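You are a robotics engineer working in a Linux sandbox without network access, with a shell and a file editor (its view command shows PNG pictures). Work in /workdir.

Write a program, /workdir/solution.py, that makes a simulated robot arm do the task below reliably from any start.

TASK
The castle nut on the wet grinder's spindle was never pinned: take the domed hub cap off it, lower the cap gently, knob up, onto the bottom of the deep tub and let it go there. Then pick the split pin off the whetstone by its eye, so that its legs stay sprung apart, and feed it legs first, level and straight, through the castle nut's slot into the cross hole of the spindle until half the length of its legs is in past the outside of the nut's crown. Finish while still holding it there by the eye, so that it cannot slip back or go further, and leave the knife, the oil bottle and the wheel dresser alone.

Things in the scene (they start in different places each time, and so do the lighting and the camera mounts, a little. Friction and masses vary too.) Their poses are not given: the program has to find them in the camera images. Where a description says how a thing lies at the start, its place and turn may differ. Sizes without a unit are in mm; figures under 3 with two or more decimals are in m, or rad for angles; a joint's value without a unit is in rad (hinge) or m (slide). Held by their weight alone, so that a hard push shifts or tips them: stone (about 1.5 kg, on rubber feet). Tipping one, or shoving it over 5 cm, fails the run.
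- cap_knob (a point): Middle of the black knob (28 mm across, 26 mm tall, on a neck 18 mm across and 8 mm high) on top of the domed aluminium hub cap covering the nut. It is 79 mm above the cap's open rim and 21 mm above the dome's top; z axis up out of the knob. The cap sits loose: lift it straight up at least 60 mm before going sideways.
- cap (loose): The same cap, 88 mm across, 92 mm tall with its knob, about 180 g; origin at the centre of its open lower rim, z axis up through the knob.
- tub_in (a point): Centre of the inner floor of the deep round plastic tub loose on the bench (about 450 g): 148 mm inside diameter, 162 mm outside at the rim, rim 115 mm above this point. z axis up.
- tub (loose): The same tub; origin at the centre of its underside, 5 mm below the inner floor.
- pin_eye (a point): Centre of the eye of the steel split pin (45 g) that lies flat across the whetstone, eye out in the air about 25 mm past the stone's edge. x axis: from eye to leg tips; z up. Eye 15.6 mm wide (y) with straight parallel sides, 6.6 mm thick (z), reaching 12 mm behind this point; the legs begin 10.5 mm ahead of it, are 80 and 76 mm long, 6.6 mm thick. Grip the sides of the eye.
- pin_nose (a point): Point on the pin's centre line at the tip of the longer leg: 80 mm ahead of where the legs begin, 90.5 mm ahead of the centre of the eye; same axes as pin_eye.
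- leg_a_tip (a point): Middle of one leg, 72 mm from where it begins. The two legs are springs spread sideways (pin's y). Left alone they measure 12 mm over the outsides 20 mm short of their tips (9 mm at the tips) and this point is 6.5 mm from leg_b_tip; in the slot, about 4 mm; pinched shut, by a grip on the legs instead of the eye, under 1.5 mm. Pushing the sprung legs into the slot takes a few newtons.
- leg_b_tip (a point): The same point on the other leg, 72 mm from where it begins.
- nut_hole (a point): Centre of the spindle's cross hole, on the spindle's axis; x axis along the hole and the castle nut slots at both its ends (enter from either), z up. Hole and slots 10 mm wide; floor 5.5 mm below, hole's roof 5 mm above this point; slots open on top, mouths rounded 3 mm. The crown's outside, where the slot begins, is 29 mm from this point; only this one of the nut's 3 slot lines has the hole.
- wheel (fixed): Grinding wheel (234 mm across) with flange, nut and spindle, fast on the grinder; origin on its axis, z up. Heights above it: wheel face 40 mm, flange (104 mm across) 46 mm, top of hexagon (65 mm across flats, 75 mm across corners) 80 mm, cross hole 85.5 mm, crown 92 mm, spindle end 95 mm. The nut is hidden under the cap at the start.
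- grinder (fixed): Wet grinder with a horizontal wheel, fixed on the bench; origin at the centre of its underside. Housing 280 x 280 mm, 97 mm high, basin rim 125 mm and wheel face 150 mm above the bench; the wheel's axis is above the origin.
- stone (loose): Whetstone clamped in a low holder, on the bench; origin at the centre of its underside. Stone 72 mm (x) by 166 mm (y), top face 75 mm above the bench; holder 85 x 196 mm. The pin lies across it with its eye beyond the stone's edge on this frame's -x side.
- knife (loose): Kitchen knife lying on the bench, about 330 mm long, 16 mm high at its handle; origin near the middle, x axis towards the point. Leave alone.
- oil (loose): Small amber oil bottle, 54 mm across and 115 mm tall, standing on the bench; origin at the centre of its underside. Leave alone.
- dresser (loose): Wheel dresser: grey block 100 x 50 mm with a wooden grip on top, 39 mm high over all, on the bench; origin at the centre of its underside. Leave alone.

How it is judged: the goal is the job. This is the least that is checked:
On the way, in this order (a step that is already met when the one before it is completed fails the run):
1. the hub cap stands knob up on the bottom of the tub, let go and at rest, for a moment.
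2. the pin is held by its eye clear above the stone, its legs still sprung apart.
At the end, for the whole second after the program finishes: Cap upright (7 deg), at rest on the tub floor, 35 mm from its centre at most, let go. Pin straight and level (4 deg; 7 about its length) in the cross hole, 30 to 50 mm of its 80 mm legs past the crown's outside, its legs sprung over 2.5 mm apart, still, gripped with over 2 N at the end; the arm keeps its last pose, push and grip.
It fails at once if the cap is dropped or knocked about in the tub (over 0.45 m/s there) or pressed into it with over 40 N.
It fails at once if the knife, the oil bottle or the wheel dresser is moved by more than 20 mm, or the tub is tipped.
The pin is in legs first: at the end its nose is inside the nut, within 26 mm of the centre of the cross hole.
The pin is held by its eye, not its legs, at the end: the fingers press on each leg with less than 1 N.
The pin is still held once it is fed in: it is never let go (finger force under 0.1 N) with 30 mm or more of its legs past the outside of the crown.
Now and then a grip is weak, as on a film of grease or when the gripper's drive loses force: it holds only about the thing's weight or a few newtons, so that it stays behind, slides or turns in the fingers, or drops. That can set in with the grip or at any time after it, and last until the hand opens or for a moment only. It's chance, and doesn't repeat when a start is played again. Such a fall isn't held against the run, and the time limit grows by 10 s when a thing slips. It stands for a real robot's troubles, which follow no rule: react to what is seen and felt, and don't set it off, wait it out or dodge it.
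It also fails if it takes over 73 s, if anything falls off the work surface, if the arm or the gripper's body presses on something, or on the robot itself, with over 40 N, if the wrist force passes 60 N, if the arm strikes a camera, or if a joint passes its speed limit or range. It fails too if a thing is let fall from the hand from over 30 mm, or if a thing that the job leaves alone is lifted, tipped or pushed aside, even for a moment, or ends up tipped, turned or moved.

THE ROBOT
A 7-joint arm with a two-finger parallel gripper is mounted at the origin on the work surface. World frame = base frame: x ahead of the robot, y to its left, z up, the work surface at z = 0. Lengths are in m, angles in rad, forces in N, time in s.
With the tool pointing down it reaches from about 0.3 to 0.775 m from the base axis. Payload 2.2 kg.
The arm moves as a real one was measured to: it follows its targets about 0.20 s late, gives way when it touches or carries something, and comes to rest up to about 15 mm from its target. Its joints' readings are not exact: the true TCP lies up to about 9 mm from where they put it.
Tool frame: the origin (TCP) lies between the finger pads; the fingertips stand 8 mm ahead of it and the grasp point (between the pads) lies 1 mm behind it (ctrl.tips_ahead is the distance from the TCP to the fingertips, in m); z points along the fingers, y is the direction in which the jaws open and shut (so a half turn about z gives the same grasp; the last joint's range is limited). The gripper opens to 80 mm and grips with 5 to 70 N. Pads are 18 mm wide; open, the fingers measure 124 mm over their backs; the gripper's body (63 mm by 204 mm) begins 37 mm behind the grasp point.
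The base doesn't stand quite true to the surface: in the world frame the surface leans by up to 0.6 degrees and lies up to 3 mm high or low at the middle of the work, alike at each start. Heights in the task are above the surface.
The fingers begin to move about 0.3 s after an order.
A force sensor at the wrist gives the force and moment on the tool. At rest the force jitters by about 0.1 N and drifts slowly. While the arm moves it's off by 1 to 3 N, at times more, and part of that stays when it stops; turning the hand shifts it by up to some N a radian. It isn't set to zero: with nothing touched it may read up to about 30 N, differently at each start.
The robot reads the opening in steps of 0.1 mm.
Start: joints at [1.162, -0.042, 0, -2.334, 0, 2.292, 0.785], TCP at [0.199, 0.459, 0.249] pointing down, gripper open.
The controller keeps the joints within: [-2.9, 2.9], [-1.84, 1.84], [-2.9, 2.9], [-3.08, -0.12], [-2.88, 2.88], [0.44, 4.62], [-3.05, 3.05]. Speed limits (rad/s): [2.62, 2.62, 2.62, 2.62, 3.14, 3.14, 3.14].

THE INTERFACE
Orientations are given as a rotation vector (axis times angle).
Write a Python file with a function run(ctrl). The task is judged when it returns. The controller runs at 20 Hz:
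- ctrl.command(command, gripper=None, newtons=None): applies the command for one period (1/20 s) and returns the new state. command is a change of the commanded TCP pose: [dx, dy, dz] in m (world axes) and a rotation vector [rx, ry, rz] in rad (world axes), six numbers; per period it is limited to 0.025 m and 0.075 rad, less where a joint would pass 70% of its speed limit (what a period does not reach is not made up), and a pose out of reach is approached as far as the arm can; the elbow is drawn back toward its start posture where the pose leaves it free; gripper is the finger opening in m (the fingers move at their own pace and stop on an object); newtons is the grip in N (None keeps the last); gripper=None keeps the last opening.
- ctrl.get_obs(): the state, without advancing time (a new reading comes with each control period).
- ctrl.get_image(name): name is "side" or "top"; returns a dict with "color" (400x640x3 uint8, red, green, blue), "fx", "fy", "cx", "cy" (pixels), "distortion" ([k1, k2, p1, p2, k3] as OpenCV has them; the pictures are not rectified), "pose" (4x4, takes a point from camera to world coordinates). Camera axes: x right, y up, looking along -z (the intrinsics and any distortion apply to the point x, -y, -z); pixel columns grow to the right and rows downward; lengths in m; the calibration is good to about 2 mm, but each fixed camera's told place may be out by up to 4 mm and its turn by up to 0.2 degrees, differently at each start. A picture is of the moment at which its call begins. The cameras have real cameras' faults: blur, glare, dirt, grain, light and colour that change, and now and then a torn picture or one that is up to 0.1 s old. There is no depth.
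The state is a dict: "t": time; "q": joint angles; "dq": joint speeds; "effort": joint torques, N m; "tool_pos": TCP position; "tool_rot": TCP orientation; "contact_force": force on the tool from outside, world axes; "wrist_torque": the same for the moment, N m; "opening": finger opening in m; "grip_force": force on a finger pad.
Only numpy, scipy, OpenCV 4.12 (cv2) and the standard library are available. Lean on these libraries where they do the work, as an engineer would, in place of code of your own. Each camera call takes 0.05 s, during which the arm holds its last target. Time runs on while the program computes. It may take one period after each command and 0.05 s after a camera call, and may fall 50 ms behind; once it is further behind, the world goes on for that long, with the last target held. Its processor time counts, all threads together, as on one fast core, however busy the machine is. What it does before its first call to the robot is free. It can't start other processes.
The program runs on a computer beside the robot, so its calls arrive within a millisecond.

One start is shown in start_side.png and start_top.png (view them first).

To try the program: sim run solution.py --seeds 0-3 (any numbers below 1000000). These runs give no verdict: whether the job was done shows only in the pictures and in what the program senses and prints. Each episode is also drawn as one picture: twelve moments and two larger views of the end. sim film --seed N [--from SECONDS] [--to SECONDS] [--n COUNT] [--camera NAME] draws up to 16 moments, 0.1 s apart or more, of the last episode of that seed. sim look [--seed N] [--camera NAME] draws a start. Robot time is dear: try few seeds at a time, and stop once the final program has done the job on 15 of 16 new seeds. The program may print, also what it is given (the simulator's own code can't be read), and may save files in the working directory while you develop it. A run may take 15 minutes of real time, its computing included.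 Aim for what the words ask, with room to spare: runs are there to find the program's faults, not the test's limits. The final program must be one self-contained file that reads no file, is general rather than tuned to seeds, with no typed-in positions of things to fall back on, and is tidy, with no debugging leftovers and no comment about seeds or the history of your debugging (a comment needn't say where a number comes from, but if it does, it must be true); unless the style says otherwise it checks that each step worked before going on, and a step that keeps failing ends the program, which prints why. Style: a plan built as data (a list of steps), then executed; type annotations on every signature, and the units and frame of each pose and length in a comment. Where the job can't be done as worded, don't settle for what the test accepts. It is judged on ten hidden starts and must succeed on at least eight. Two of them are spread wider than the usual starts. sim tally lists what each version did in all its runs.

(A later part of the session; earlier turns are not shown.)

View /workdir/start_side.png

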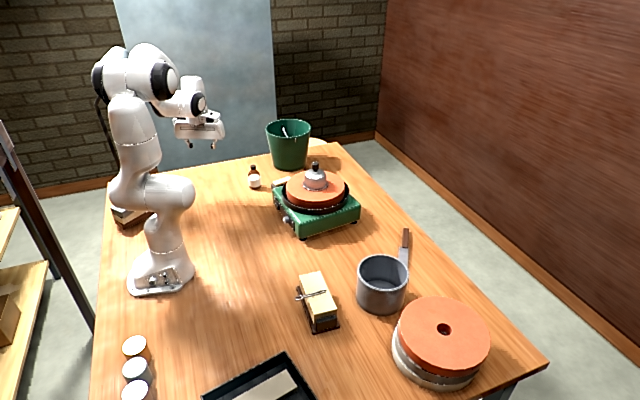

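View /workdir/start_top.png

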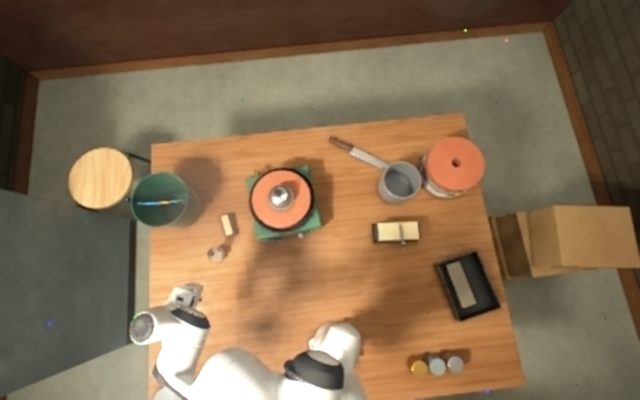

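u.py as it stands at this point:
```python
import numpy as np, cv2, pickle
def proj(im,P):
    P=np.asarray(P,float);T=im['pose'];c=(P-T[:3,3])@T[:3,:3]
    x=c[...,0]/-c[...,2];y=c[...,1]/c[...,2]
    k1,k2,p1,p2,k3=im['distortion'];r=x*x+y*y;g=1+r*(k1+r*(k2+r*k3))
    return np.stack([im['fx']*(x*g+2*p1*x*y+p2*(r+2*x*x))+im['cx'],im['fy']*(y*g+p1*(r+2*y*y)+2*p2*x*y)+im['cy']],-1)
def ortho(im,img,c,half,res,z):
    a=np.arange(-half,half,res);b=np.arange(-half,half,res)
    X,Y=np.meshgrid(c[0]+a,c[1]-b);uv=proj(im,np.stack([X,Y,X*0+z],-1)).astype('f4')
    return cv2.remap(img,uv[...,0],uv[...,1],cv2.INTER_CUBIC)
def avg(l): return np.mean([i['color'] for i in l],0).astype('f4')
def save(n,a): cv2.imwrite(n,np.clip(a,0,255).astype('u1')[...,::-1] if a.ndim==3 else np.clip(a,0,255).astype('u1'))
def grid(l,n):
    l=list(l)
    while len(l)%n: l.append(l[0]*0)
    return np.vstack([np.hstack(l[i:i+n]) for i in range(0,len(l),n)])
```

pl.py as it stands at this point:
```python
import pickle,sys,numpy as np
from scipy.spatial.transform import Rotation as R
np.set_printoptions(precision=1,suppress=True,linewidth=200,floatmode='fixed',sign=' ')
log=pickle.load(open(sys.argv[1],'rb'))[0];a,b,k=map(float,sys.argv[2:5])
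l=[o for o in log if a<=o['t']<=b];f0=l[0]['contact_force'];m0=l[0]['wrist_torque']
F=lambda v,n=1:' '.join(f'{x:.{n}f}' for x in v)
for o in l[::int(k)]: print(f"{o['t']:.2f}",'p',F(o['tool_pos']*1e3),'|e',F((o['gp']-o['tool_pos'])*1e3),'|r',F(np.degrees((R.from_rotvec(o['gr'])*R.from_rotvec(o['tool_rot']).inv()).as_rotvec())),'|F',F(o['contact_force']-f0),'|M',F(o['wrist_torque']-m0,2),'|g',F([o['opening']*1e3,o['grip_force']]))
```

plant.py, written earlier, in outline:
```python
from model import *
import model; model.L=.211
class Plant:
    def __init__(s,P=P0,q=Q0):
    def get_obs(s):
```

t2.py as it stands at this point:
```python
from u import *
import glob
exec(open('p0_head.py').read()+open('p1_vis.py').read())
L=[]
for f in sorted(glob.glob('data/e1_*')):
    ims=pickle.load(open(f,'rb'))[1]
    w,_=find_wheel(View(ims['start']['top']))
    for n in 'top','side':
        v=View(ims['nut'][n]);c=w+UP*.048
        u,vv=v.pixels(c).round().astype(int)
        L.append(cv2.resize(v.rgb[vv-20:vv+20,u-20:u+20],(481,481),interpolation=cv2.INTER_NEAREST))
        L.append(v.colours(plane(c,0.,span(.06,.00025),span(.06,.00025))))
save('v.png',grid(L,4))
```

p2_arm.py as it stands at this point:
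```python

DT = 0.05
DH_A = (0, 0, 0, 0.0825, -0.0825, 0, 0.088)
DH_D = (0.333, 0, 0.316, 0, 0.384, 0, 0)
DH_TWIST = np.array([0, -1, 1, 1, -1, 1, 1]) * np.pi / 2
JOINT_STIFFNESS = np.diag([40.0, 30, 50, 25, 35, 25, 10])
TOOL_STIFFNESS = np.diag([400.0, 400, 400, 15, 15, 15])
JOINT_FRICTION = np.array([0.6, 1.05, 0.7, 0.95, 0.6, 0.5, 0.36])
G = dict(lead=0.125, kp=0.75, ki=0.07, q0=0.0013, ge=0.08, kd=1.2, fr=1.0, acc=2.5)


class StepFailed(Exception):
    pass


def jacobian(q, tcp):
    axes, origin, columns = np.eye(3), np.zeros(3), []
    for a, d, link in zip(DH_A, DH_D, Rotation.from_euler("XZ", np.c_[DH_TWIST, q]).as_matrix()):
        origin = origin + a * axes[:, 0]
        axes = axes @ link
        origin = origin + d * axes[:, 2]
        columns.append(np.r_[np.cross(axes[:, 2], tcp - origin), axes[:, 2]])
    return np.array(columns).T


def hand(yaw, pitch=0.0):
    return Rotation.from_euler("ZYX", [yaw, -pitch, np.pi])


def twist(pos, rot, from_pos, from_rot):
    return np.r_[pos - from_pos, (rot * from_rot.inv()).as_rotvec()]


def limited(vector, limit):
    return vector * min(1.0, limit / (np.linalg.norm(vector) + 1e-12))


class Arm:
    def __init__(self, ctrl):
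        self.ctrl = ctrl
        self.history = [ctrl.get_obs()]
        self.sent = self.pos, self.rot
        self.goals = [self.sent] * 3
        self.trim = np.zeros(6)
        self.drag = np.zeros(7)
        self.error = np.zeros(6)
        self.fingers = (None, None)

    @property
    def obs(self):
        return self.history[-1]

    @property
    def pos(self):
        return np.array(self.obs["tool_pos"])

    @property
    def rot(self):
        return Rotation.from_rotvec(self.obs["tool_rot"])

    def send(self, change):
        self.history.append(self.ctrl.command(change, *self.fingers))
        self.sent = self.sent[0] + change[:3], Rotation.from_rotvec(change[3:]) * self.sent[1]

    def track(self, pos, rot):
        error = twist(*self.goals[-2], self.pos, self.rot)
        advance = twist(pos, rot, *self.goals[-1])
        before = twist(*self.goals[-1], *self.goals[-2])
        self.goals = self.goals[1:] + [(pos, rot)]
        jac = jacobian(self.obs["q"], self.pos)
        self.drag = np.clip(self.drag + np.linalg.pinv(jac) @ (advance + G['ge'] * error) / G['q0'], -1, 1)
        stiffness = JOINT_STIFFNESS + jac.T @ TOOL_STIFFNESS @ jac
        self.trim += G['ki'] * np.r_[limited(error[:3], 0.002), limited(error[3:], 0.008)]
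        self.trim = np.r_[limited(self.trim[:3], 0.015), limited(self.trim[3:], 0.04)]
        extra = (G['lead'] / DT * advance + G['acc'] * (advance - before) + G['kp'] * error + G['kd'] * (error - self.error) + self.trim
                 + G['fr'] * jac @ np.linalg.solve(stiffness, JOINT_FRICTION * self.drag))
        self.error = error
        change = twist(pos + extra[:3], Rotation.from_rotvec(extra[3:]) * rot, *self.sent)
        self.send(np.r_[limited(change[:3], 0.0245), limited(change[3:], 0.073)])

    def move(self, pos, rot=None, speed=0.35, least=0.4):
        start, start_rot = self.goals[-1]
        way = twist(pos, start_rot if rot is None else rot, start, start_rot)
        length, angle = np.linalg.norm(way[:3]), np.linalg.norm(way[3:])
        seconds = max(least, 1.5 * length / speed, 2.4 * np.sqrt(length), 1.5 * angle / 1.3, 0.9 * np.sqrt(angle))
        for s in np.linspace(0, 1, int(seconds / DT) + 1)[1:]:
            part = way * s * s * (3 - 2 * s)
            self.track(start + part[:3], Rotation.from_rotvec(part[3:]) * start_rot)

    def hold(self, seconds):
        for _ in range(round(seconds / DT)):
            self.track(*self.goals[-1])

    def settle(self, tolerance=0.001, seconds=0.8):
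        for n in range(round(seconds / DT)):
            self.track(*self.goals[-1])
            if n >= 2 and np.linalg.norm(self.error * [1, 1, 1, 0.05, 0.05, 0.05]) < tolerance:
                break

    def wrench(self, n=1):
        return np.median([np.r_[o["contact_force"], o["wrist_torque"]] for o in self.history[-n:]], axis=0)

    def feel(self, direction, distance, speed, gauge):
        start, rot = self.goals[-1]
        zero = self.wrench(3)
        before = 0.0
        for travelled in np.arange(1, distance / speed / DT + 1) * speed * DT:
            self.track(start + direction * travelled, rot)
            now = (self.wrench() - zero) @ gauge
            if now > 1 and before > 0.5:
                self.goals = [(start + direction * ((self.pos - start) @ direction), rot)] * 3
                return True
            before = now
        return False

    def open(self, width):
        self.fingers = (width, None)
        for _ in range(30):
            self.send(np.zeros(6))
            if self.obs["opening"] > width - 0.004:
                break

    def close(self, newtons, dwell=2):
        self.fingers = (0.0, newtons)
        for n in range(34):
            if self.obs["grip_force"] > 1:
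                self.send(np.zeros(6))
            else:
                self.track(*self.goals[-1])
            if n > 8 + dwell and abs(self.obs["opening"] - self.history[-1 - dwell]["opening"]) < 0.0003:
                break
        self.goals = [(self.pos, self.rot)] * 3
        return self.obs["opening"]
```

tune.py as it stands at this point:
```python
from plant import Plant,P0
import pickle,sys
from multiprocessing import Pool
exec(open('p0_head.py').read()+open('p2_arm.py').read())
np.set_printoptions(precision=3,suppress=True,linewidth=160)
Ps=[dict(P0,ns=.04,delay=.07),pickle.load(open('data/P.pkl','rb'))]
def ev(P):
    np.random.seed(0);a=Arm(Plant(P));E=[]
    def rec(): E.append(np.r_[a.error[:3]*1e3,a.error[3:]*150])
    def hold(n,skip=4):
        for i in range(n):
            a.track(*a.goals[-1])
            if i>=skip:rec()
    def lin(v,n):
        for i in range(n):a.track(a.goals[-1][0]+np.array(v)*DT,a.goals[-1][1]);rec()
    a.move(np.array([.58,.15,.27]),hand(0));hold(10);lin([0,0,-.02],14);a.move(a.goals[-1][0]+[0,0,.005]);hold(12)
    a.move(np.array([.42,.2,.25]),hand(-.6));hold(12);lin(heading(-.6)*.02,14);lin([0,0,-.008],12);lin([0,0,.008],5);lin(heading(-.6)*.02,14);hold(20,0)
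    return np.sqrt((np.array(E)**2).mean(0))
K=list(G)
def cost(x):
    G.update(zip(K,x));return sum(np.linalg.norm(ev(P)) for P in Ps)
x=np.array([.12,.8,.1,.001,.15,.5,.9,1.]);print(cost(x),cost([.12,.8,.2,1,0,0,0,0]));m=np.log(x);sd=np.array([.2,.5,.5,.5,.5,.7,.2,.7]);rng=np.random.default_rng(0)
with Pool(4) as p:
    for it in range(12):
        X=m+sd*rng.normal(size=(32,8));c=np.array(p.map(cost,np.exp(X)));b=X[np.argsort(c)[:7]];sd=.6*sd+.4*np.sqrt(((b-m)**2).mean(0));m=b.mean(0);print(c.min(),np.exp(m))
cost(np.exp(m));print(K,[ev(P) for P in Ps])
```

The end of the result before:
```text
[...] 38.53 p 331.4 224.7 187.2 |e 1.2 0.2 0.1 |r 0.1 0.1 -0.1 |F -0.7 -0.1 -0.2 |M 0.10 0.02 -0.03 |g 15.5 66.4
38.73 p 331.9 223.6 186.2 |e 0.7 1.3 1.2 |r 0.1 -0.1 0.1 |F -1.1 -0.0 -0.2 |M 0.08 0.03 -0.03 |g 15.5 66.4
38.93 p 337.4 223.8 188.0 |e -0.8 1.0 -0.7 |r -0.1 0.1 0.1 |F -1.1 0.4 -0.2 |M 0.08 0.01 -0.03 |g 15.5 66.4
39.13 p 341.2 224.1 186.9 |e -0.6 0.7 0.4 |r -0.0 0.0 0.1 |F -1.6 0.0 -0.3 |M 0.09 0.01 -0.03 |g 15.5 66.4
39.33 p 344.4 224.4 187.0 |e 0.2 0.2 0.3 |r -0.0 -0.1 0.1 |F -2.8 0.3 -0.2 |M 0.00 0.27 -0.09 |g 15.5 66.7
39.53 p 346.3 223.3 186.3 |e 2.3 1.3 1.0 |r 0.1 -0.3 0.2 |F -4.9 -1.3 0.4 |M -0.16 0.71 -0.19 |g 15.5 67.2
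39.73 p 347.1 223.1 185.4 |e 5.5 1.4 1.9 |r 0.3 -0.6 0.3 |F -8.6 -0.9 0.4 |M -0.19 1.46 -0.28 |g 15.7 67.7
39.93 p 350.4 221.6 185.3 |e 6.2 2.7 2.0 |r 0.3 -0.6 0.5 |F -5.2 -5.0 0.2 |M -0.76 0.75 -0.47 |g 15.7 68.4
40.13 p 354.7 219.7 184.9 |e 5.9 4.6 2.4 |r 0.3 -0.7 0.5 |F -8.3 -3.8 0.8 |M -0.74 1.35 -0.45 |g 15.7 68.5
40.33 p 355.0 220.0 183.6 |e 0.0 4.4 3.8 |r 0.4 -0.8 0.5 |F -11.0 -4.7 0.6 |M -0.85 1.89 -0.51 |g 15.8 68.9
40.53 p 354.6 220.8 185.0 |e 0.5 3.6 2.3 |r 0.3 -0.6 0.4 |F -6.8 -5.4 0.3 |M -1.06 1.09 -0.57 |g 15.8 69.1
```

```bash
cd /workdir; cat > t3.py <<'E'
from u import *
exec(open('p0_head.py').read()+open('p1_vis.py').read())
L=[]
ims=pickle.load(open('data/e2_452.pkl','rb'))[1]
for n in 'side','top':
  for k,c in (('grip',[.39,-.44,.08]),('lift',[.39,-.44,.227]),('end',[.41,.22,.19])):
        v=View(ims[k][n]);u,vv=v.pixels(np.array(c)).round().astype(int)
        L.append(cv2.resize(v.rgb[vv-30:vv+30,u-40:u+40],None,fx=7,fy=7,interpolation=cv2.INTER_CUBIC))
save('v.png',grid(L,3))
E
python3 t3.py; python3 pl.py data/e2_452.pkl 32.6 35.2 1
```

View /workdir/v.png

View /workdir/pics/film_9_1.png

```text
32.63 p 370.5 223.7 213.7 |e -0.1 0.4 0.7 |r 0.0 -0.1 0.1 |F 0.0 0.0 0.0 |M 0.00 0.00 0.00 |g 15.5 66.4
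32.68 p 369.9 223.9 212.9 |e 0.4 0.2 1.0 |r 0.0 -0.1 0.1 |F -0.1 0.0 0.1 |M 0.00 0.01 -0.00 |g 15.5 66.4
32.73 p 369.3 224.1 212.3 |e 1.0 -0.0 1.1 |r 0.1 -0.1 0.1 |F -0.3 -0.2 0.3 |M 0.01 0.03 0.00 |g 15.5 66.4
32.78 p 368.9 224.1 212.0 |e 1.5 -0.1 0.9 |r 0.1 -0.1 0.1 |F -0.5 0.3 0.3 |M 0.00 0.05 -0.00 |g 15.5 66.4
32.83 p 368.8 224.1 211.9 |e 1.6 -0.0 0.6 |r 0.1 -0.1 0.1 |F -0.3 0.2 0.1 |M -0.00 0.06 0.01 |g 15.5 66.4
32.88 p 369.1 224.0 211.8 |e 1.3 0.1 0.1 |r 0.1 -0.0 0.1 |F -0.1 0.4 0.6 |M 0.00 0.03 -0.00 |g 15.5 66.4
32.93 p 369.5 223.8 211.7 |e 0.8 0.3 -0.2 |r 0.0 0.0 0.0 |F -0.1 0.3 0.8 |M -0.00 0.02 0.00 |g 15.5 66.4
32.98 p 369.9 223.5 211.3 |e 0.5 0.6 -0.4 |r 0.0 0.1 0.1 |F -0.1 0.1 0.9 |M -0.00 0.01 0.00 |g 15.5 66.4
33.03 p 370.0 223.3 210.7 |e 0.4 0.8 -0.3 |r 0.0 0.0 0.1 |F -0.3 0.1 0.4 |M -0.01 0.01 0.01 |g 15.5 66.4
33.08 p 369.9 223.3 209.9 |e 0.4 0.8 -0.0 |r 0.0 0.0 0.1 |F -0.4 -0.4 0.4 |M -0.01 0.02 0.01 |g 15.5 66.4
33.13 p 369.7 223.4 209.1 |e 0.6 0.7 0.3 |r 0.1 -0.0 0.1 |F -0.2 -0.3 -0.0 |M -0.01 0.02 -0.00 |g 15.5 66.4
33.18 p 369.5 223.7 208.4 |e 0.8 0.4 0.5 |r 0.1 -0.0 0.1 |F 0.0 -0.0 0.5 |M 0.00 0.03 0.01 |g 15.5 66.4
33.23 p 369.5 224.0 207.9 |e 0.9 0.1 0.6 |r 0.0 -0.0 0.1 |F -0.2 -0.0 0.5 |M 0.01 0.03 -0.00 |g 15.5 66.4
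33.28 p 369.5 224.2 207.4 |e 0.8 -0.1 0.5 |r 0.0 -0.0 0.0 |F 0.3 0.0 0.4 |M 0.01 0.03 0.01 |g 15.5 66.4
33.33 p 369.6 224.2 207.1 |e 0.7 -0.1 0.3 |r 0.0 -0.0 0.0 |F -0.0 0.1 0.5 |M 0.01 0.03 0.01 |g 15.5 66.4
33.38 p 369.8 224.0 206.8 |e 0.6 0.0 0.2 |r 0.0 -0.0 0.1 |F -0.3 -0.1 0.1 |M -0.00 0.02 0.00 |g 15.5 66.4
33.43 p 369.9 223.8 206.4 |e 0.4 0.3 0.0 |r 0.0 -0.0 0.1 |F -0.2 0.3 0.4 |M -0.01 0.03 0.00 |g 15.5 66.4
33.48 p 370.0 223.6 206.0 |e 0.4 0.4 -0.0 |r 0.0 -0.0 0.1 |F -0.3 0.1 0.2 |M -0.01 0.03 0.01 |g 15.5 66.4
33.53 p 370.0 223.5 205.5 |e 0.3 0.5 -0.0 |r 0.0 -0.0 0.1 |F -0.8 0.3 0.1 |M -0.01 0.03 0.01 |g 15.5 66.4
33.58 p 370.0 223.6 204.9 |e 0.3 0.5 0.0 |r 0.0 0.0 0.1 |F -0.5 0.3 0.3 |M -0.01 0.03 0.01 |g 15.5 66.4
33.63 p 369.9 223.7 204.3 |e 0.4 0.3 0.1 |r 0.0 0.0 0.1 |F -0.0 -0.2 0.6 |M -0.01 0.01 0.00 |g 15.5 66.4
33.68 p 369.9 223.9 203.8 |e 0.5 0.1 0.2 |r 0.0 0.0 0.0 |F 0.0 0.3 0.6 |M -0.01 0.01 0.00 |g 15.5 66.4
33.73 p 369.9 224.1 203.3 |e 0.5 -0.0 0.1 |r 0.0 0.0 0.0 |F -0.3 0.1 0.4 |M -0.01 0.01 0.00 |g 15.5 66.4
33.78 p 369.9 224.1 203.0 |e 0.4 -0.1 -0.0 |r 0.0 0.0 0.0 |F 0.1 0.1 0.5 |M -0.01 0.01 0.01 |g 15.5 66.4
33.83 p 370.1 224.1 202.7 |e 0.3 -0.1 -0.3 |r 0.0 0.0 0.0 |F 0.1 0.2 0.5 |M -0.00 0.01 0.02 |g 15.5 66.4
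33.88 p 370.2 224.1 202.4 |e 0.1 -0.0 -0.5 |r -0.0 0.1 0.0 |F -0.4 -0.1 0.8 |M 0.00 0.02 0.01 |g 15.5 66.4
33.93 p 370.3 224.0 202.1 |e 0.0 0.1 -0.6 |r -0.0 0.1 0.0 |F -0.4 -0.1 1.1 |M -0.01 0.00 0.01 |g 15.5 66.4
33.98 p 370.4 224.0 201.7 |e -0.0 0.1 -0.7 |r -0.0 0.1 0.0 |F -0.1 -0.2 0.9 |M -0.01 0.01 0.00 |g 15.5 66.4
34.03 p 370.4 224.0 201.2 |e -0.0 0.1 -0.8 |r -0.0 0.1 0.0 |F -0.0 -0.3 0.8 |M -0.01 -0.01 0.01 |g 15.5 66.4
34.08 p 370.3 224.1 200.8 |e -0.0 -0.0 -0.8 |r -0.0 0.1 0.0 |F -0.2 0.0 1.0 |M -0.01 -0.02 0.00 |g 15.5 66.4
34.13 p 370.4 224.2 200.3 |e -0.0 -0.1 -0.9 |r -0.0 0.1 0.0 |F -0.1 -0.1 1.3 |M -0.01 -0.03 0.00 |g 15.5 66.4
34.18 p 370.4 224.2 199.9 |e -0.0 -0.2 -1.0 |r -0.0 0.1 0.0 |F -0.3 -0.0 1.4 |M -0.02 -0.01 -0.00 |g 15.5 66.4
34.23 p 370.4 224.3 199.5 |e -0.0 -0.2 -1.1 |r -0.0 0.1 0.0 |F -0.5 -0.2 1.8 |M -0.03 -0.00 -0.00 |g 15.5 66.5
34.28 p 370.4 224.2 199.1 |e -0.0 -0.2 -0.5 |r -0.0 0.1 0.0 |F -0.3 -0.1 1.6 |M -0.02 -0.07 -0.00 |g 15.5 66.4
34.33 p 370.4 224.2 199.1 |e -0.0 -0.1 -0.0 |r -0.0 0.1 0.0 |F -0.5 -0.2 2.0 |M -0.03 -0.01 -0.00 |g 15.5 66.4
34.38 p 370.4 224.2 199.1 |e -0.1 -0.1 0.6 |r -0.1 0.1 0.0 |F -0.4 -0.3 1.7 |M -0.03 -0.03 -0.00 |g 15.5 66.4
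34.43 p 370.5 224.2 199.4 |e -0.2 -0.1 1.0 |r -0.1 0.1 0.1 |F -0.2 -0.2 1.3 |M -0.02 -0.02 0.00 |g 15.5 66.4
34.48 p 370.7 224.2 200.2 |e -0.3 -0.2 0.9 |r -0.2 0.2 0.1 |F -0.1 -0.1 1.3 |M -0.01 -0.01 -0.00 |g 15.5 66.4
34.53 p 370.7 224.2 201.3 |e -0.3 -0.2 0.5 |r -0.2 0.2 0.1 |F 0.1 0.3 1.0 |M -0.01 0.01 -0.00 |g 15.5 66.4
34.58 p 370.7 224.3 202.6 |e -0.4 -0.2 -0.3 |r -0.2 0.1 0.1 |F -0.3 -0.2 1.3 |M -0.02 0.01 0.01 |g 15.5 66.4
34.63 p 370.8 224.3 203.5 |e -0.4 -0.2 -1.1 |r -0.2 0.1 0.1 |F -0.2 -0.0 1.5 |M -0.01 0.02 0.01 |g 15.5 66.4
34.68 p 370.8 224.4 204.0 |e -1.7 -0.3 -1.5 |r -0.2 0.1 0.1 |F 0.3 -0.5 0.6 |M -0.06 -0.03 0.01 |g 15.5 66.4
34.73 p 369.8 224.6 203.6 |e -4.2 -0.4 -1.2 |r -0.2 0.0 0.0 |F 1.4 -0.6 0.7 |M -0.02 -0.17 0.01 |g 15.5 66.4
34.78 p 366.5 224.9 202.5 |e -5.9 -0.6 -0.1 |r -0.0 -0.1 -0.1 |F 0.9 -0.8 0.7 |M -0.02 -0.17 0.01 |g 15.5 66.4
34.83 p 360.7 225.5 200.9 |e -6.2 -1.1 1.6 |r 0.2 -0.3 -0.1 |F 0.5 -0.8 0.3 |M -0.03 -0.16 0.02 |g 15.5 66.4
34.88 p 353.2 226.4 199.5 |e -5.3 -1.8 2.9 |r 0.4 -0.4 -0.1 |F 1.3 -2.1 -1.5 |M -0.02 -0.07 0.01 |g 15.5 66.4
34.93 p 344.7 227.3 198.7 |e -3.5 -2.6 3.7 |r 0.6 -0.4 -0.2 |F 0.4 -1.2 0.6 |M 0.01 -0.01 0.00 |g 15.5 66.4
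34.98 p 336.4 228.2 198.9 |e -1.3 -3.3 3.5 |r 0.7 -0.3 -0.4 |F -0.8 -0.2 0.6 |M 0.05 0.09 0.00 |g 15.5 66.4
35.03 p 329.2 228.5 199.9 |e 0.8 -3.6 2.5 |r 0.7 -0.1 -0.5 |F -0.8 -1.1 -0.6 |M 0.07 0.14 0.01 |g 15.5 66.4
35.08 p 323.9 228.1 201.4 |e 2.7 -3.1 1.0 |r 0.6 0.1 -0.5 |F -0.7 -0.3 -0.1 |M 0.07 0.19 -0.00 |g 15.5 66.4
35.13 p 320.9 227.0 203.1 |e 4.5 -2.0 -0.6 |r 0.5 0.4 -0.5 |F -1.5 -0.1 0.6 |M 0.06 0.22 0.01 |g 15.5 66.4
35.18 p 320.4 225.6 204.5 |e 4.9 -0.6 -3.3 |r 0.4 0.6 -0.4 |F -1.5 -0.7 0.8 |M -0.03 0.19 0.01 |g 15.5 66.4
```

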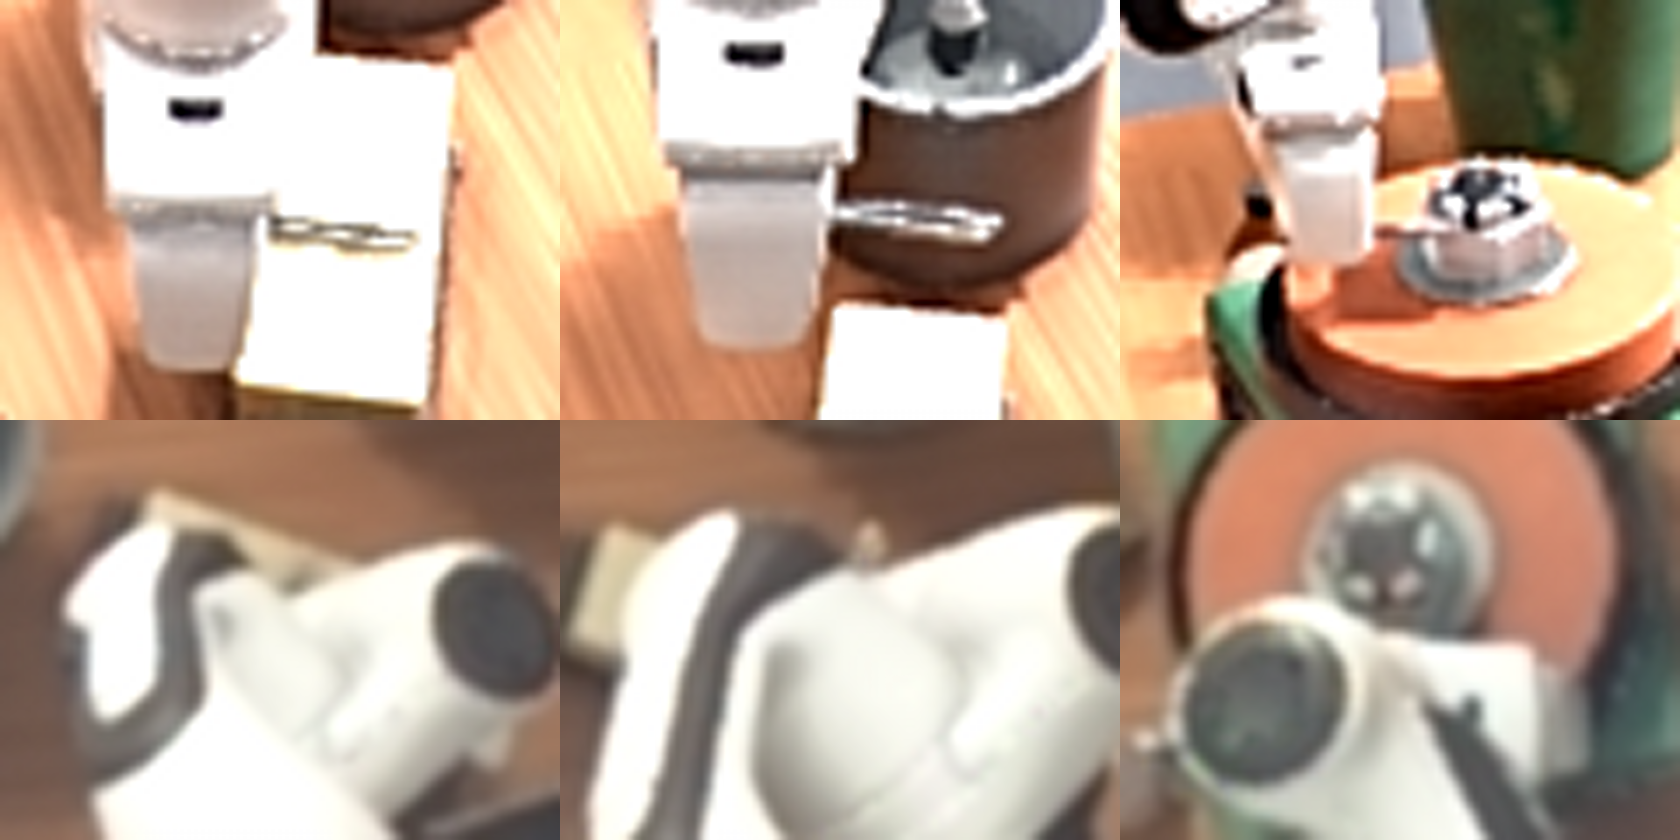

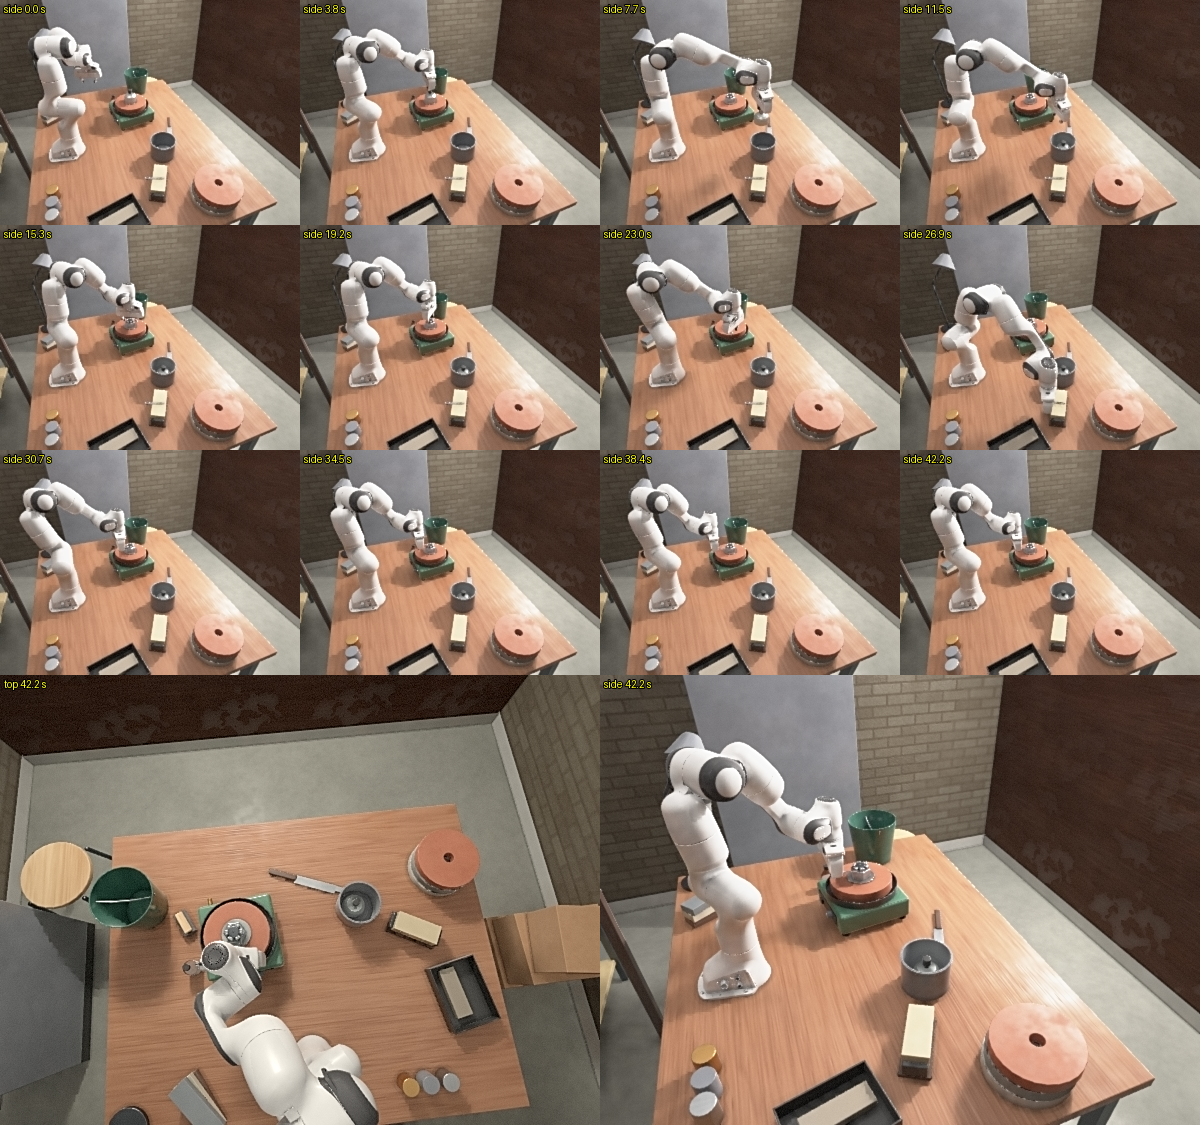

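```bash
cd /workdir; for t in 32.2 34.3 38.8 40.4; do sim film --seed 1 --from $t --to $t --n 1 --camera side; done;  sim film --seed 1 --from 40.4 --to 40.4 --n 1 --camera top; sim film --seed 1 --from 32.2 --to 32.2 --n 1 --camera top; sim film --seed 1 --camera x; python3 -c "
import cv2,glob
for f in sorted(glob.glob('pics/*')):print(f,cv2.imread(f).shape)"
```

```text
picture: /workdir/pics/part_0_1.png
picture: /workdir/pics/part_1_1.png
picture: /workdir/pics/part_2_1.png
picture: /workdir/pics/part_3_1.png
picture: /workdir/pics/part_4_1.png
picture: /workdir/pics/part_5_1.png
pics/film_8_1.png (1125, 1200, 3)
pics/film_8_2.png (1125, 1200, 3)
pics/film_9_1.png (1125, 1200, 3)
pics/look_1.png (400, 640, 3)
pics/look_2.png (400, 640, 3)
pics/look_3.png (400, 640, 3)
pics/look_4.png (400, 640, 3)
pics/part_0_1.png (450, 1200, 3)
pics/part_1_1.png (450, 1200, 3)
pics/part_2_1.png (450, 1200, 3)
pics/part_3_1.png (450, 1200, 3)
pics/part_4_1.png (450, 1200, 3)
pics/part_5_1.png (450, 1200, 3)
refused: cameras: side, top
```

```bash
cd /workdir; python3 -c "
from u import *
a=[cv2.imread(f'pics/part_{i}_1.png')[...,::-1] for i in range(6)]
L=[x[140:210,235:325] for x in a[:4]]+[x[230:300,190:280] for x in a[4:]]
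save('v.png',grid([cv2.resize(x,None,fx=7,fy=7,interpolation=cv2.INTER_CUBIC) for x in L],3))"; python3 pl.py data/e2_452.pkl 36.8 37.4 1;python3 pl.py data/e2_452.pkl 39.1 40.6 1; python3 pl.py data/e2_452.pkl 26.6 27.5 1
```

View /workdir/v.png

```text
36.83 p 333.4 223.6 173.6 |e -0.5 1.3 0.8 |r -0.1 -0.1 0.0 |F 0.0 0.0 0.0 |M 0.00 0.00 0.00 |g 15.5 66.4
36.88 p 333.8 224.0 173.5 |e -0.2 0.8 0.9 |r -0.1 -0.1 0.0 |F -0.2 -0.0 0.2 |M 0.00 0.02 -0.01 |g 15.5 66.4
36.93 p 334.5 224.3 173.6 |e -0.1 0.5 0.9 |r -0.1 -0.1 0.0 |F 0.3 0.9 0.4 |M 0.02 0.00 -0.00 |g 15.5 66.4
36.98 p 335.5 224.4 173.8 |e -0.4 0.5 0.6 |r -0.1 -0.0 0.0 |F 0.0 0.7 0.7 |M 0.01 -0.01 -0.00 |g 15.5 66.4
37.03 p 336.2 224.2 174.0 |e -0.3 0.6 0.5 |r -0.1 -0.1 0.1 |F -2.1 0.5 0.8 |M 0.08 0.53 -0.01 |g 15.5 66.5
37.08 p 336.1 224.0 173.7 |e 0.5 0.8 0.7 |r -0.0 -0.2 0.1 |F -1.5 0.6 0.8 |M 0.06 0.38 -0.01 |g 15.5 66.5
37.13 p 336.1 224.1 173.5 |e 0.0 0.7 0.9 |r 0.0 -0.3 0.1 |F -1.6 0.7 0.4 |M 0.06 0.41 -0.01 |g 15.5 66.5
37.18 p 336.2 224.3 173.4 |e -0.2 0.5 1.1 |r 0.0 -0.3 0.0 |F -1.1 1.0 0.5 |M 0.05 0.32 -0.02 |g 15.5 66.5
37.23 p 336.0 224.5 173.3 |e -0.5 0.3 1.1 |r 0.0 -0.3 -0.0 |F -0.2 0.3 0.9 |M 0.00 0.09 -0.02 |g 15.5 66.5
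37.28 p 335.8 224.8 173.4 |e -0.9 0.0 1.1 |r 0.1 -0.3 -0.1 |F 0.4 0.5 0.2 |M -0.01 -0.01 -0.01 |g 15.5 66.4
37.33 p 335.3 225.1 173.6 |e -1.2 -0.3 0.8 |r 0.1 -0.2 -0.2 |F 0.7 0.9 0.4 |M 0.00 -0.05 -0.01 |g 15.5 66.4
37.38 p 334.3 225.5 173.9 |e -0.9 -0.6 0.5 |r 0.0 -0.2 -0.1 |F 1.2 1.5 0.4 |M -0.01 -0.04 -0.01 |g 15.5 66.4
39.13 p 341.2 224.1 186.9 |e -0.6 0.7 0.4 |r -0.0 0.0 0.1 |F 0.0 0.0 0.0 |M 0.00 0.00 0.00 |g 15.5 66.4
39.18 p 342.0 224.3 186.7 |e -0.3 0.4 0.6 |r -0.0 0.0 0.1 |F 0.3 0.4 0.5 |M 0.01 0.02 -0.01 |g 15.5 66.4
39.23 p 342.8 224.6 186.8 |e -0.2 0.1 0.5 |r -0.0 0.0 0.1 |F -0.4 0.4 0.2 |M -0.01 0.12 -0.04 |g 15.5 66.5
39.28 p 343.7 224.6 186.9 |e -0.0 0.1 0.4 |r -0.0 -0.0 0.1 |F -1.2 -0.2 0.2 |M -0.05 0.20 -0.06 |g 15.5 66.6
39.33 p 344.4 224.4 187.0 |e 0.2 0.2 0.3 |r -0.0 -0.1 0.1 |F -1.3 0.3 0.1 |M -0.08 0.25 -0.06 |g 15.5 66.7
39.38 p 345.1 224.1 187.0 |e 0.5 0.5 0.3 |r 0.0 -0.1 0.2 |F -1.5 -0.3 0.2 |M -0.14 0.36 -0.10 |g 15.5 66.8
39.43 p 345.6 223.7 186.9 |e 1.0 0.8 0.4 |r 0.0 -0.2 0.2 |F -2.1 -0.8 0.3 |M -0.18 0.46 -0.12 |g 15.5 66.9
39.48 p 346.0 223.4 186.6 |e 1.7 1.1 0.7 |r 0.1 -0.2 0.2 |F -2.7 -0.8 0.3 |M -0.23 0.55 -0.15 |g 15.5 67.0
39.53 p 346.3 223.3 186.3 |e 2.3 1.3 1.0 |r 0.1 -0.3 0.2 |F -3.3 -1.3 0.7 |M -0.24 0.69 -0.17 |g 15.5 67.2
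39.58 p 346.6 223.2 186.1 |e 3.0 1.3 1.3 |r 0.1 -0.3 0.3 |F -4.0 -1.5 0.5 |M -0.27 0.87 -0.20 |g 15.5 67.3
39.63 p 346.8 223.1 185.8 |e 3.8 1.4 1.5 |r 0.2 -0.4 0.3 |F -4.7 -1.6 0.7 |M -0.28 1.04 -0.23 |g 15.5 67.5
39.68 p 347.0 223.1 185.6 |e 4.6 1.4 1.7 |r 0.2 -0.5 0.3 |F -5.9 -1.3 0.8 |M -0.28 1.24 -0.25 |g 15.7 67.6
39.73 p 347.1 223.1 185.4 |e 5.5 1.4 1.9 |r 0.3 -0.6 0.3 |F -7.0 -0.9 0.8 |M -0.27 1.44 -0.26 |g 15.7 67.7
39.78 p 347.3 223.1 185.3 |e 6.3 1.3 2.1 |r 0.3 -0.6 0.3 |F -7.5 -1.7 0.8 |M -0.38 1.50 -0.32 |g 15.7 67.9
39.83 p 347.8 223.0 185.1 |e 6.8 1.4 2.2 |r 0.3 -0.6 0.3 |F -7.8 -2.3 0.7 |M -0.54 1.48 -0.38 |g 15.7 68.3
39.88 p 348.7 222.5 185.0 |e 7.0 1.9 2.3 |r 0.3 -0.7 0.4 |F -6.0 -4.1 0.3 |M -0.75 1.06 -0.44 |g 15.7 68.5
39.93 p 350.4 221.6 185.3 |e 6.2 2.7 2.0 |r 0.3 -0.6 0.5 |F -3.6 -5.0 0.5 |M -0.85 0.73 -0.44 |g 15.7 68.4
39.98 p 352.9 220.7 185.9 |e 4.7 3.7 1.4 |r 0.2 -0.5 0.6 |F -3.5 -5.2 0.0 |M -0.88 0.68 -0.42 |g 15.7 68.3
40.03 p 354.9 220.0 186.3 |e 3.7 4.4 1.0 |r 0.2 -0.5 0.6 |F -10.6 -4.0 1.5 |M -0.62 2.54 -0.42 |g 15.7 68.7
40.08 p 354.8 219.8 185.6 |e 4.8 4.5 1.7 |r 0.3 -0.6 0.5 |F -7.2 -4.4 0.8 |M -0.81 1.37 -0.44 |g 15.7 68.5
40.13 p 354.7 219.7 184.9 |e 5.9 4.6 2.4 |r 0.3 -0.7 0.5 |F -6.7 -3.8 1.2 |M -0.83 1.34 -0.42 |g 15.7 68.5
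40.18 p 354.8 219.8 184.4 |e 6.9 4.5 2.9 |r 0.4 -0.7 0.5 |F -7.9 -3.8 0.8 |M -0.81 1.60 -0.44 |g 15.7 68.6
40.23 p 355.0 219.9 184.1 |e 7.7 4.4 3.2 |r 0.4 -0.8 0.5 |F -10.4 -3.1 1.7 |M -0.76 2.11 -0.46 |g 15.7 68.9
40.28 p 355.1 220.0 183.8 |e -0.0 4.4 3.5 |r 0.4 -0.8 0.5 |F -11.2 -3.5 1.5 |M -0.77 2.27 -0.48 |g 15.7 69.0
40.33 p 355.0 220.0 183.6 |e 0.0 4.4 3.8 |r 0.4 -0.8 0.5 |F -9.4 -4.7 0.9 |M -0.93 1.87 -0.48 |g 15.8 68.9
40.38 p 354.7 220.3 183.5 |e 0.4 4.1 3.8 |r 0.4 -0.8 0.4 |F -4.6 -5.2 1.6 |M -1.05 0.85 -0.51 |g 15.8 68.8
40.43 p 354.6 220.5 183.8 |e 0.4 3.9 3.5 |r 0.4 -0.8 0.4 |F -5.7 -5.2 1.1 |M -1.07 1.16 -0.52 |g 15.8 69.0
40.48 p 354.6 220.7 184.3 |e 0.4 3.7 3.0 |r 0.4 -0.7 0.4 |F -5.6 -5.5 0.8 |M -1.14 1.13 -0.54 |g 15.8 69.1
40.53 p 354.6 220.8 185.0 |e 0.5 3.6 2.3 |r 0.3 -0.6 0.4 |F -5.2 -5.4 0.7 |M -1.15 1.07 -0.55 |g 15.8 69.1
26.63 p 356.5 -432.4 78.1 |e 1.9 0.3 1.1 |r -0.1 -0.1 -0.3 |F 0.0 0.0 0.0 |M 0.00 0.00 0.00 |g 34.2 0.0
26.68 p 356.8 -432.4 78.4 |e 1.6 0.2 0.9 |r -0.1 -0.0 -0.1 |F -0.1 -0.0 0.2 |M -0.00 0.01 0.00 |g 29.3 0.0
26.73 p 357.6 -431.9 78.7 |e 0.8 -0.3 0.5 |r -0.1 -0.0 0.0 |F -0.4 -0.3 0.4 |M 0.01 0.00 -0.01 |g 24.3 0.0
26.78 p 358.7 -431.2 79.0 |e -0.2 -1.0 0.2 |r -0.1 -0.0 0.1 |F 0.1 0.2 0.2 |M 0.02 -0.02 -0.02 |g 19.3 0.0
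26.83 p 359.7 -430.5 79.2 |e -1.3 -1.7 0.0 |r -0.0 -0.1 0.1 |F -0.0 0.7 0.0 |M 0.09 -0.04 -0.01 |g 15.5 66.5
26.88 p 360.3 -429.9 79.2 |e -1.9 -2.3 0.1 |r -0.0 -0.1 -0.0 |F 0.5 0.7 -0.2 |M 0.06 -0.06 -0.00 |g 15.5 66.4
26.93 p 360.5 -429.8 79.0 |e -2.1 -2.4 0.2 |r -0.1 -0.1 -0.1 |F 0.6 0.6 -0.2 |M 0.06 -0.07 -0.00 |g 15.5 66.4
27.28 p 358.0 -432.5 79.0 |e 2.5 2.7 0.1 |r -0.0 0.0 0.0 |F 0.3 0.1 -0.3 |M 0.05 -0.05 0.00 |g 15.5 66.4
27.33 p 358.1 -432.4 79.0 |e 2.4 2.7 1.3 |r -0.0 0.0 0.0 |F 0.0 -0.1 -0.7 |M 0.01 0.04 0.00 |g 15.5 66.4
27.38 p 358.7 -432.1 79.7 |e 1.8 2.3 4.4 |r 0.0 0.0 0.1 |F -0.4 0.3 -1.3 |M -0.00 0.06 0.01 |g 15.5 66.4
27.43 p 360.2 -431.1 82.1 |e 0.3 1.3 7.8 |r 0.0 -0.1 0.1 |F -0.2 0.4 -2.5 |M 0.03 -0.00 -0.00 |g 15.5 66.4
27.48 p 362.0 -429.9 87.1 |e -1.5 0.2 10.4 |r 0.0 -0.1 0.0 |F 0.2 0.7 -2.5 |M 0.07 -0.06 -0.01 |g 15.5 66.4
```

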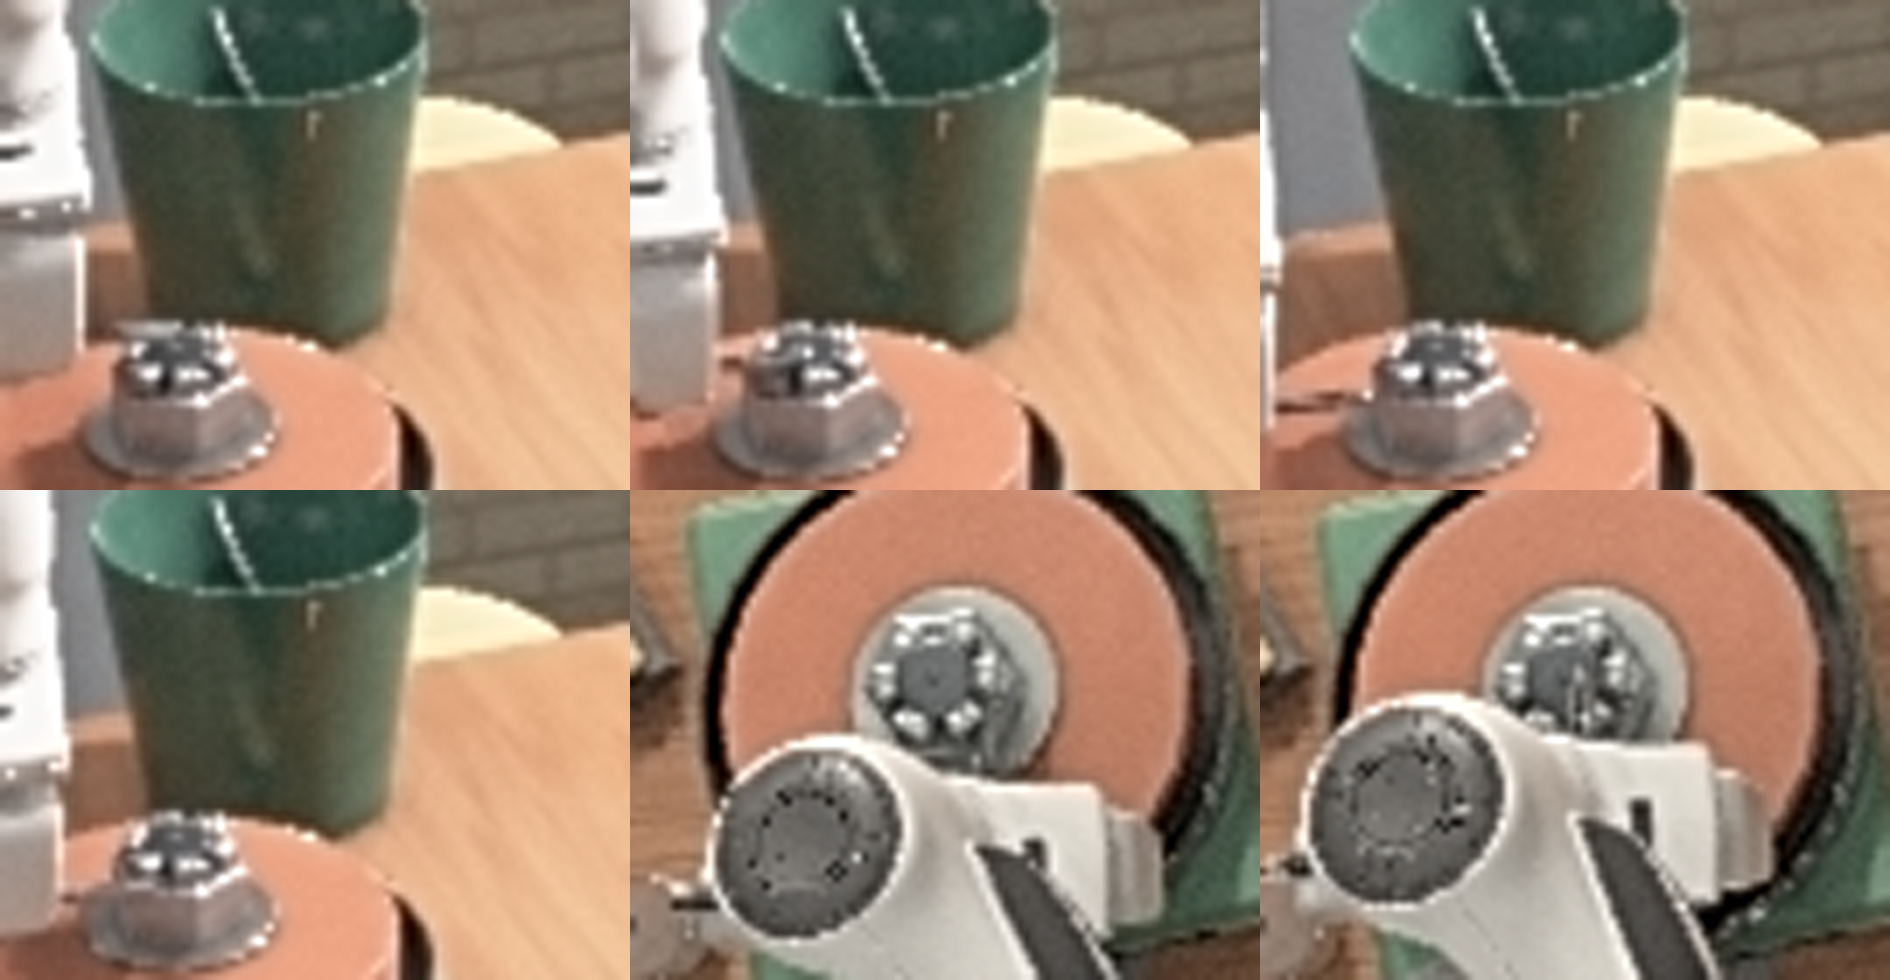

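```bash
cd /workdir; cat > id3.py <<'E'
from plant import *
import pickle,glob
from scipy.optimize import least_squares
from multiprocessing import Pool
np.set_printoptions(precision=3,suppress=True,linewidth=160)
logs=[pickle.load(open(f,'rb'))[0][:265] for f in glob.glob('data/e1_*')]+[[o for o in pickle.load(open('data/e2_452.pkl','rb'))[0] if o['t']<36.9]]
def mk(x):
    e=np.exp(x-1);return dict(kx=400*e[0],kr=15*e[1],dx=37*e[2],dr=2*e[3],kq=P0['kq']*e[14:21],dq=P0['dq']*e[21:28],fr=P0['fr']*e[6:13],delay=.06*e[13],m=e[4],ns=.04*e[5])
def res(x):
    r=[]
    for k,log in enumerate(logs):
        s=Plant(mk(x),log[0]['q']);t=log[0]['t'];rr=[]
        for o in log:
            for _ in range(round((o['t']-t)/.05)-1):s.command(np.zeros(6))
            t=o['t'];m=s.command(np.r_[o['cp']-s.p,(Ro.from_rotvec(o['cr'])*s.R.inv()).as_rotvec()])
            rr.append(np.r_[(m['tool_pos']-o['tool_pos'])*1e3,(Ro.from_rotvec(m['tool_rot'])*Ro.from_rotvec(o['tool_rot']).inv()).as_rotvec()*200]*(k<2 or not(13.55<t<22 or 3.3<t<3.9 or 9.5<t<10.5)))
        r+=rr
    r=np.array(r);return np.r_[r.ravel(),np.clip(np.diff(r,axis=0),-2,2).ravel()*3,(x-1)*4]
with Pool(4) as p: f=least_squares(res,np.ones(28),diff_step=.02,max_nfev=12,workers=p.map,loss='soft_l1')
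print(f.fun[:6*sum(map(len,logs))].reshape(-1,6).std(0),mk(f.x));pickle.dump(mk(f.x),open('data/P2.pkl','wb'))
E
export OMP_NUM_THREADS=1; time python3 id3.py
python3 - <<'E'
s=open('p2_arm.py').read()
s=s.replace("s * s * (3 - 2 * s)","s ** 3 * (10 - 15 * s + 6 * s * s)").replace("speed=0.35, least=0.4","speed=0.44, least=0.4").replace("1.5 * length / speed, 2.4 * np.sqrt(length), 1.5 * angle / 1.3, 0.9 * np.sqrt(angle)","1.875 * length / speed, 2.0 * np.cbrt(length), 1.875 * angle / 1.35, 1.0 * np.cbrt(angle)")
s=s.replace("error = twist(*self.goals[-2], self.pos, self.rot)","error = twist(*self.goals[-2], self.pos, self.rot) * (1 - G['lag']) + G['lag'] * twist(*self.goals[-3], self.pos, self.rot)").replace("acc=2.5)","acc=2.5, lag=0.5)")
open('p2_arm.py','w').write(s)
s=open('tune.py').read()
s=s.replace("Ps=[dict(P0,ns=.04,delay=.07),pickle.load(open('data/P.pkl','rb'))]","P=pickle.load(open('data/P2.pkl','rb'));Ps=[dict(P,fr=P['fr']*.8),dict(P,fr=P['fr']*1.15,delay=P['delay']+.01)]")
s=s.replace("[.12,.8,.1,.001,.15,.5,.9,1.]","[.125,.75,.07,.0013,.08,1.2,1,2.5,.5]").replace("cost([.12,.8,.2,1,0,0,0,0])","").replace(".7,.2,.7]",".7,.2,.7,.6]").replace("(32,8)","(32,9)").replace("range(12)","range(16)")
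s=s.replace("hold(20,0)","hold(10,0);a.move(a.goals[-1][0]-[0,0,.03]);hold(10,0);a.move(a.goals[-1][0]-[.03,0,0]);hold(10,0)")
open('tune.py','w').write(s)
E
time python3 tune.py
```

```text
[0.783 0.781 2.006 0.517 0.673 0.247] {'kx': np.float64(273.3186485953088), 'kr': np.float64(26.670993979931406), 'dx': np.float64(20.611801573345012), 'dr': np.float64(3.5536676500753885), 'kq': array([ 87.03 ,  42.83 , 239.086,  21.117,  58.819,  25.915,  16.86 ]), 'dq': array([11.446,  9.65 , 24.469,  5.197,  7.867,  2.442,  2.203]), 'fr': array([0.661, 1.041, 1.586, 0.757, 1.847, 0.849, 0.668]), 'delay': np.float64(0.0772447396418886), 'm': np.float64(0.9098773637429417), 'ns': np.float64(0.03662520335951384)}
4.181008259618416
3.413213410722017 [0.119 0.613 0.078 0.001 0.074 1.61  0.964 4.823 0.622]
3.4007406414318426 [0.132 0.648 0.076 0.001 0.124 1.176 0.932 4.943 0.643]
3.3515897443533227 [0.124 0.606 0.077 0.001 0.125 0.971 0.934 5.446 0.76 ]
3.041759518845184 [0.117 0.668 0.066 0.001 0.125 1.09  0.909 5.019 0.848]
3.2716360703571183 [0.115 0.719 0.065 0.001 0.125 1.049 0.921 5.16  0.8  ]
3.038338832265512 [0.116 0.65  0.044 0.001 0.152 1.167 0.936 5.444 0.933]
3.0482990151964753 [0.122 0.651 0.034 0.001 0.162 1.457 0.915 4.664 0.965]
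2.8089481758690575 [0.111 0.66  0.027 0.001 0.188 1.684 0.909 4.944 0.957]
2.768822808849065 [0.117 0.639 0.03  0.001 0.223 1.808 0.908 4.329 1.199]
2.794001607682312 [0.109 0.624 0.027 0.001 0.224 2.357 0.9   4.319 1.366]
2.7092459678823344 [0.107 0.626 0.019 0.001 0.24  2.227 0.922 4.384 1.437]
2.653433959901581 [0.109 0.7   0.02  0.001 0.295 2.205 0.912 4.207 1.438]
2.5256877793155192 [0.11  0.71  0.017 0.001 0.29  2.387 0.913 4.161 1.54 ]
2.640933192443707 [0.105 0.698 0.019 0.001 0.278 2.343 0.925 3.942 1.535]
2.5403276639884735 [0.106 0.688 0.019 0.001 0.278 2.338 0.925 3.976 1.472]
2.579404360611067 [0.106 0.652 0.019 0.001 0.314 2.401 0.924 4.113 1.475]
['lead', 'kp', 'ki', 'q0', 'ge', 'kd', 'fr', 'acc', 'lag'] [array([0.534, 0.464, 0.609, 0.227, 0.201, 0.232]), array([0.918, 0.7  , 0.752, 0.374, 0.344, 0.351])]

real	2m9.747s
user	6m47.256s
sys	0m0.261s

real	1m41.508s
user	6m31.758s
sys	0m0.168s
```

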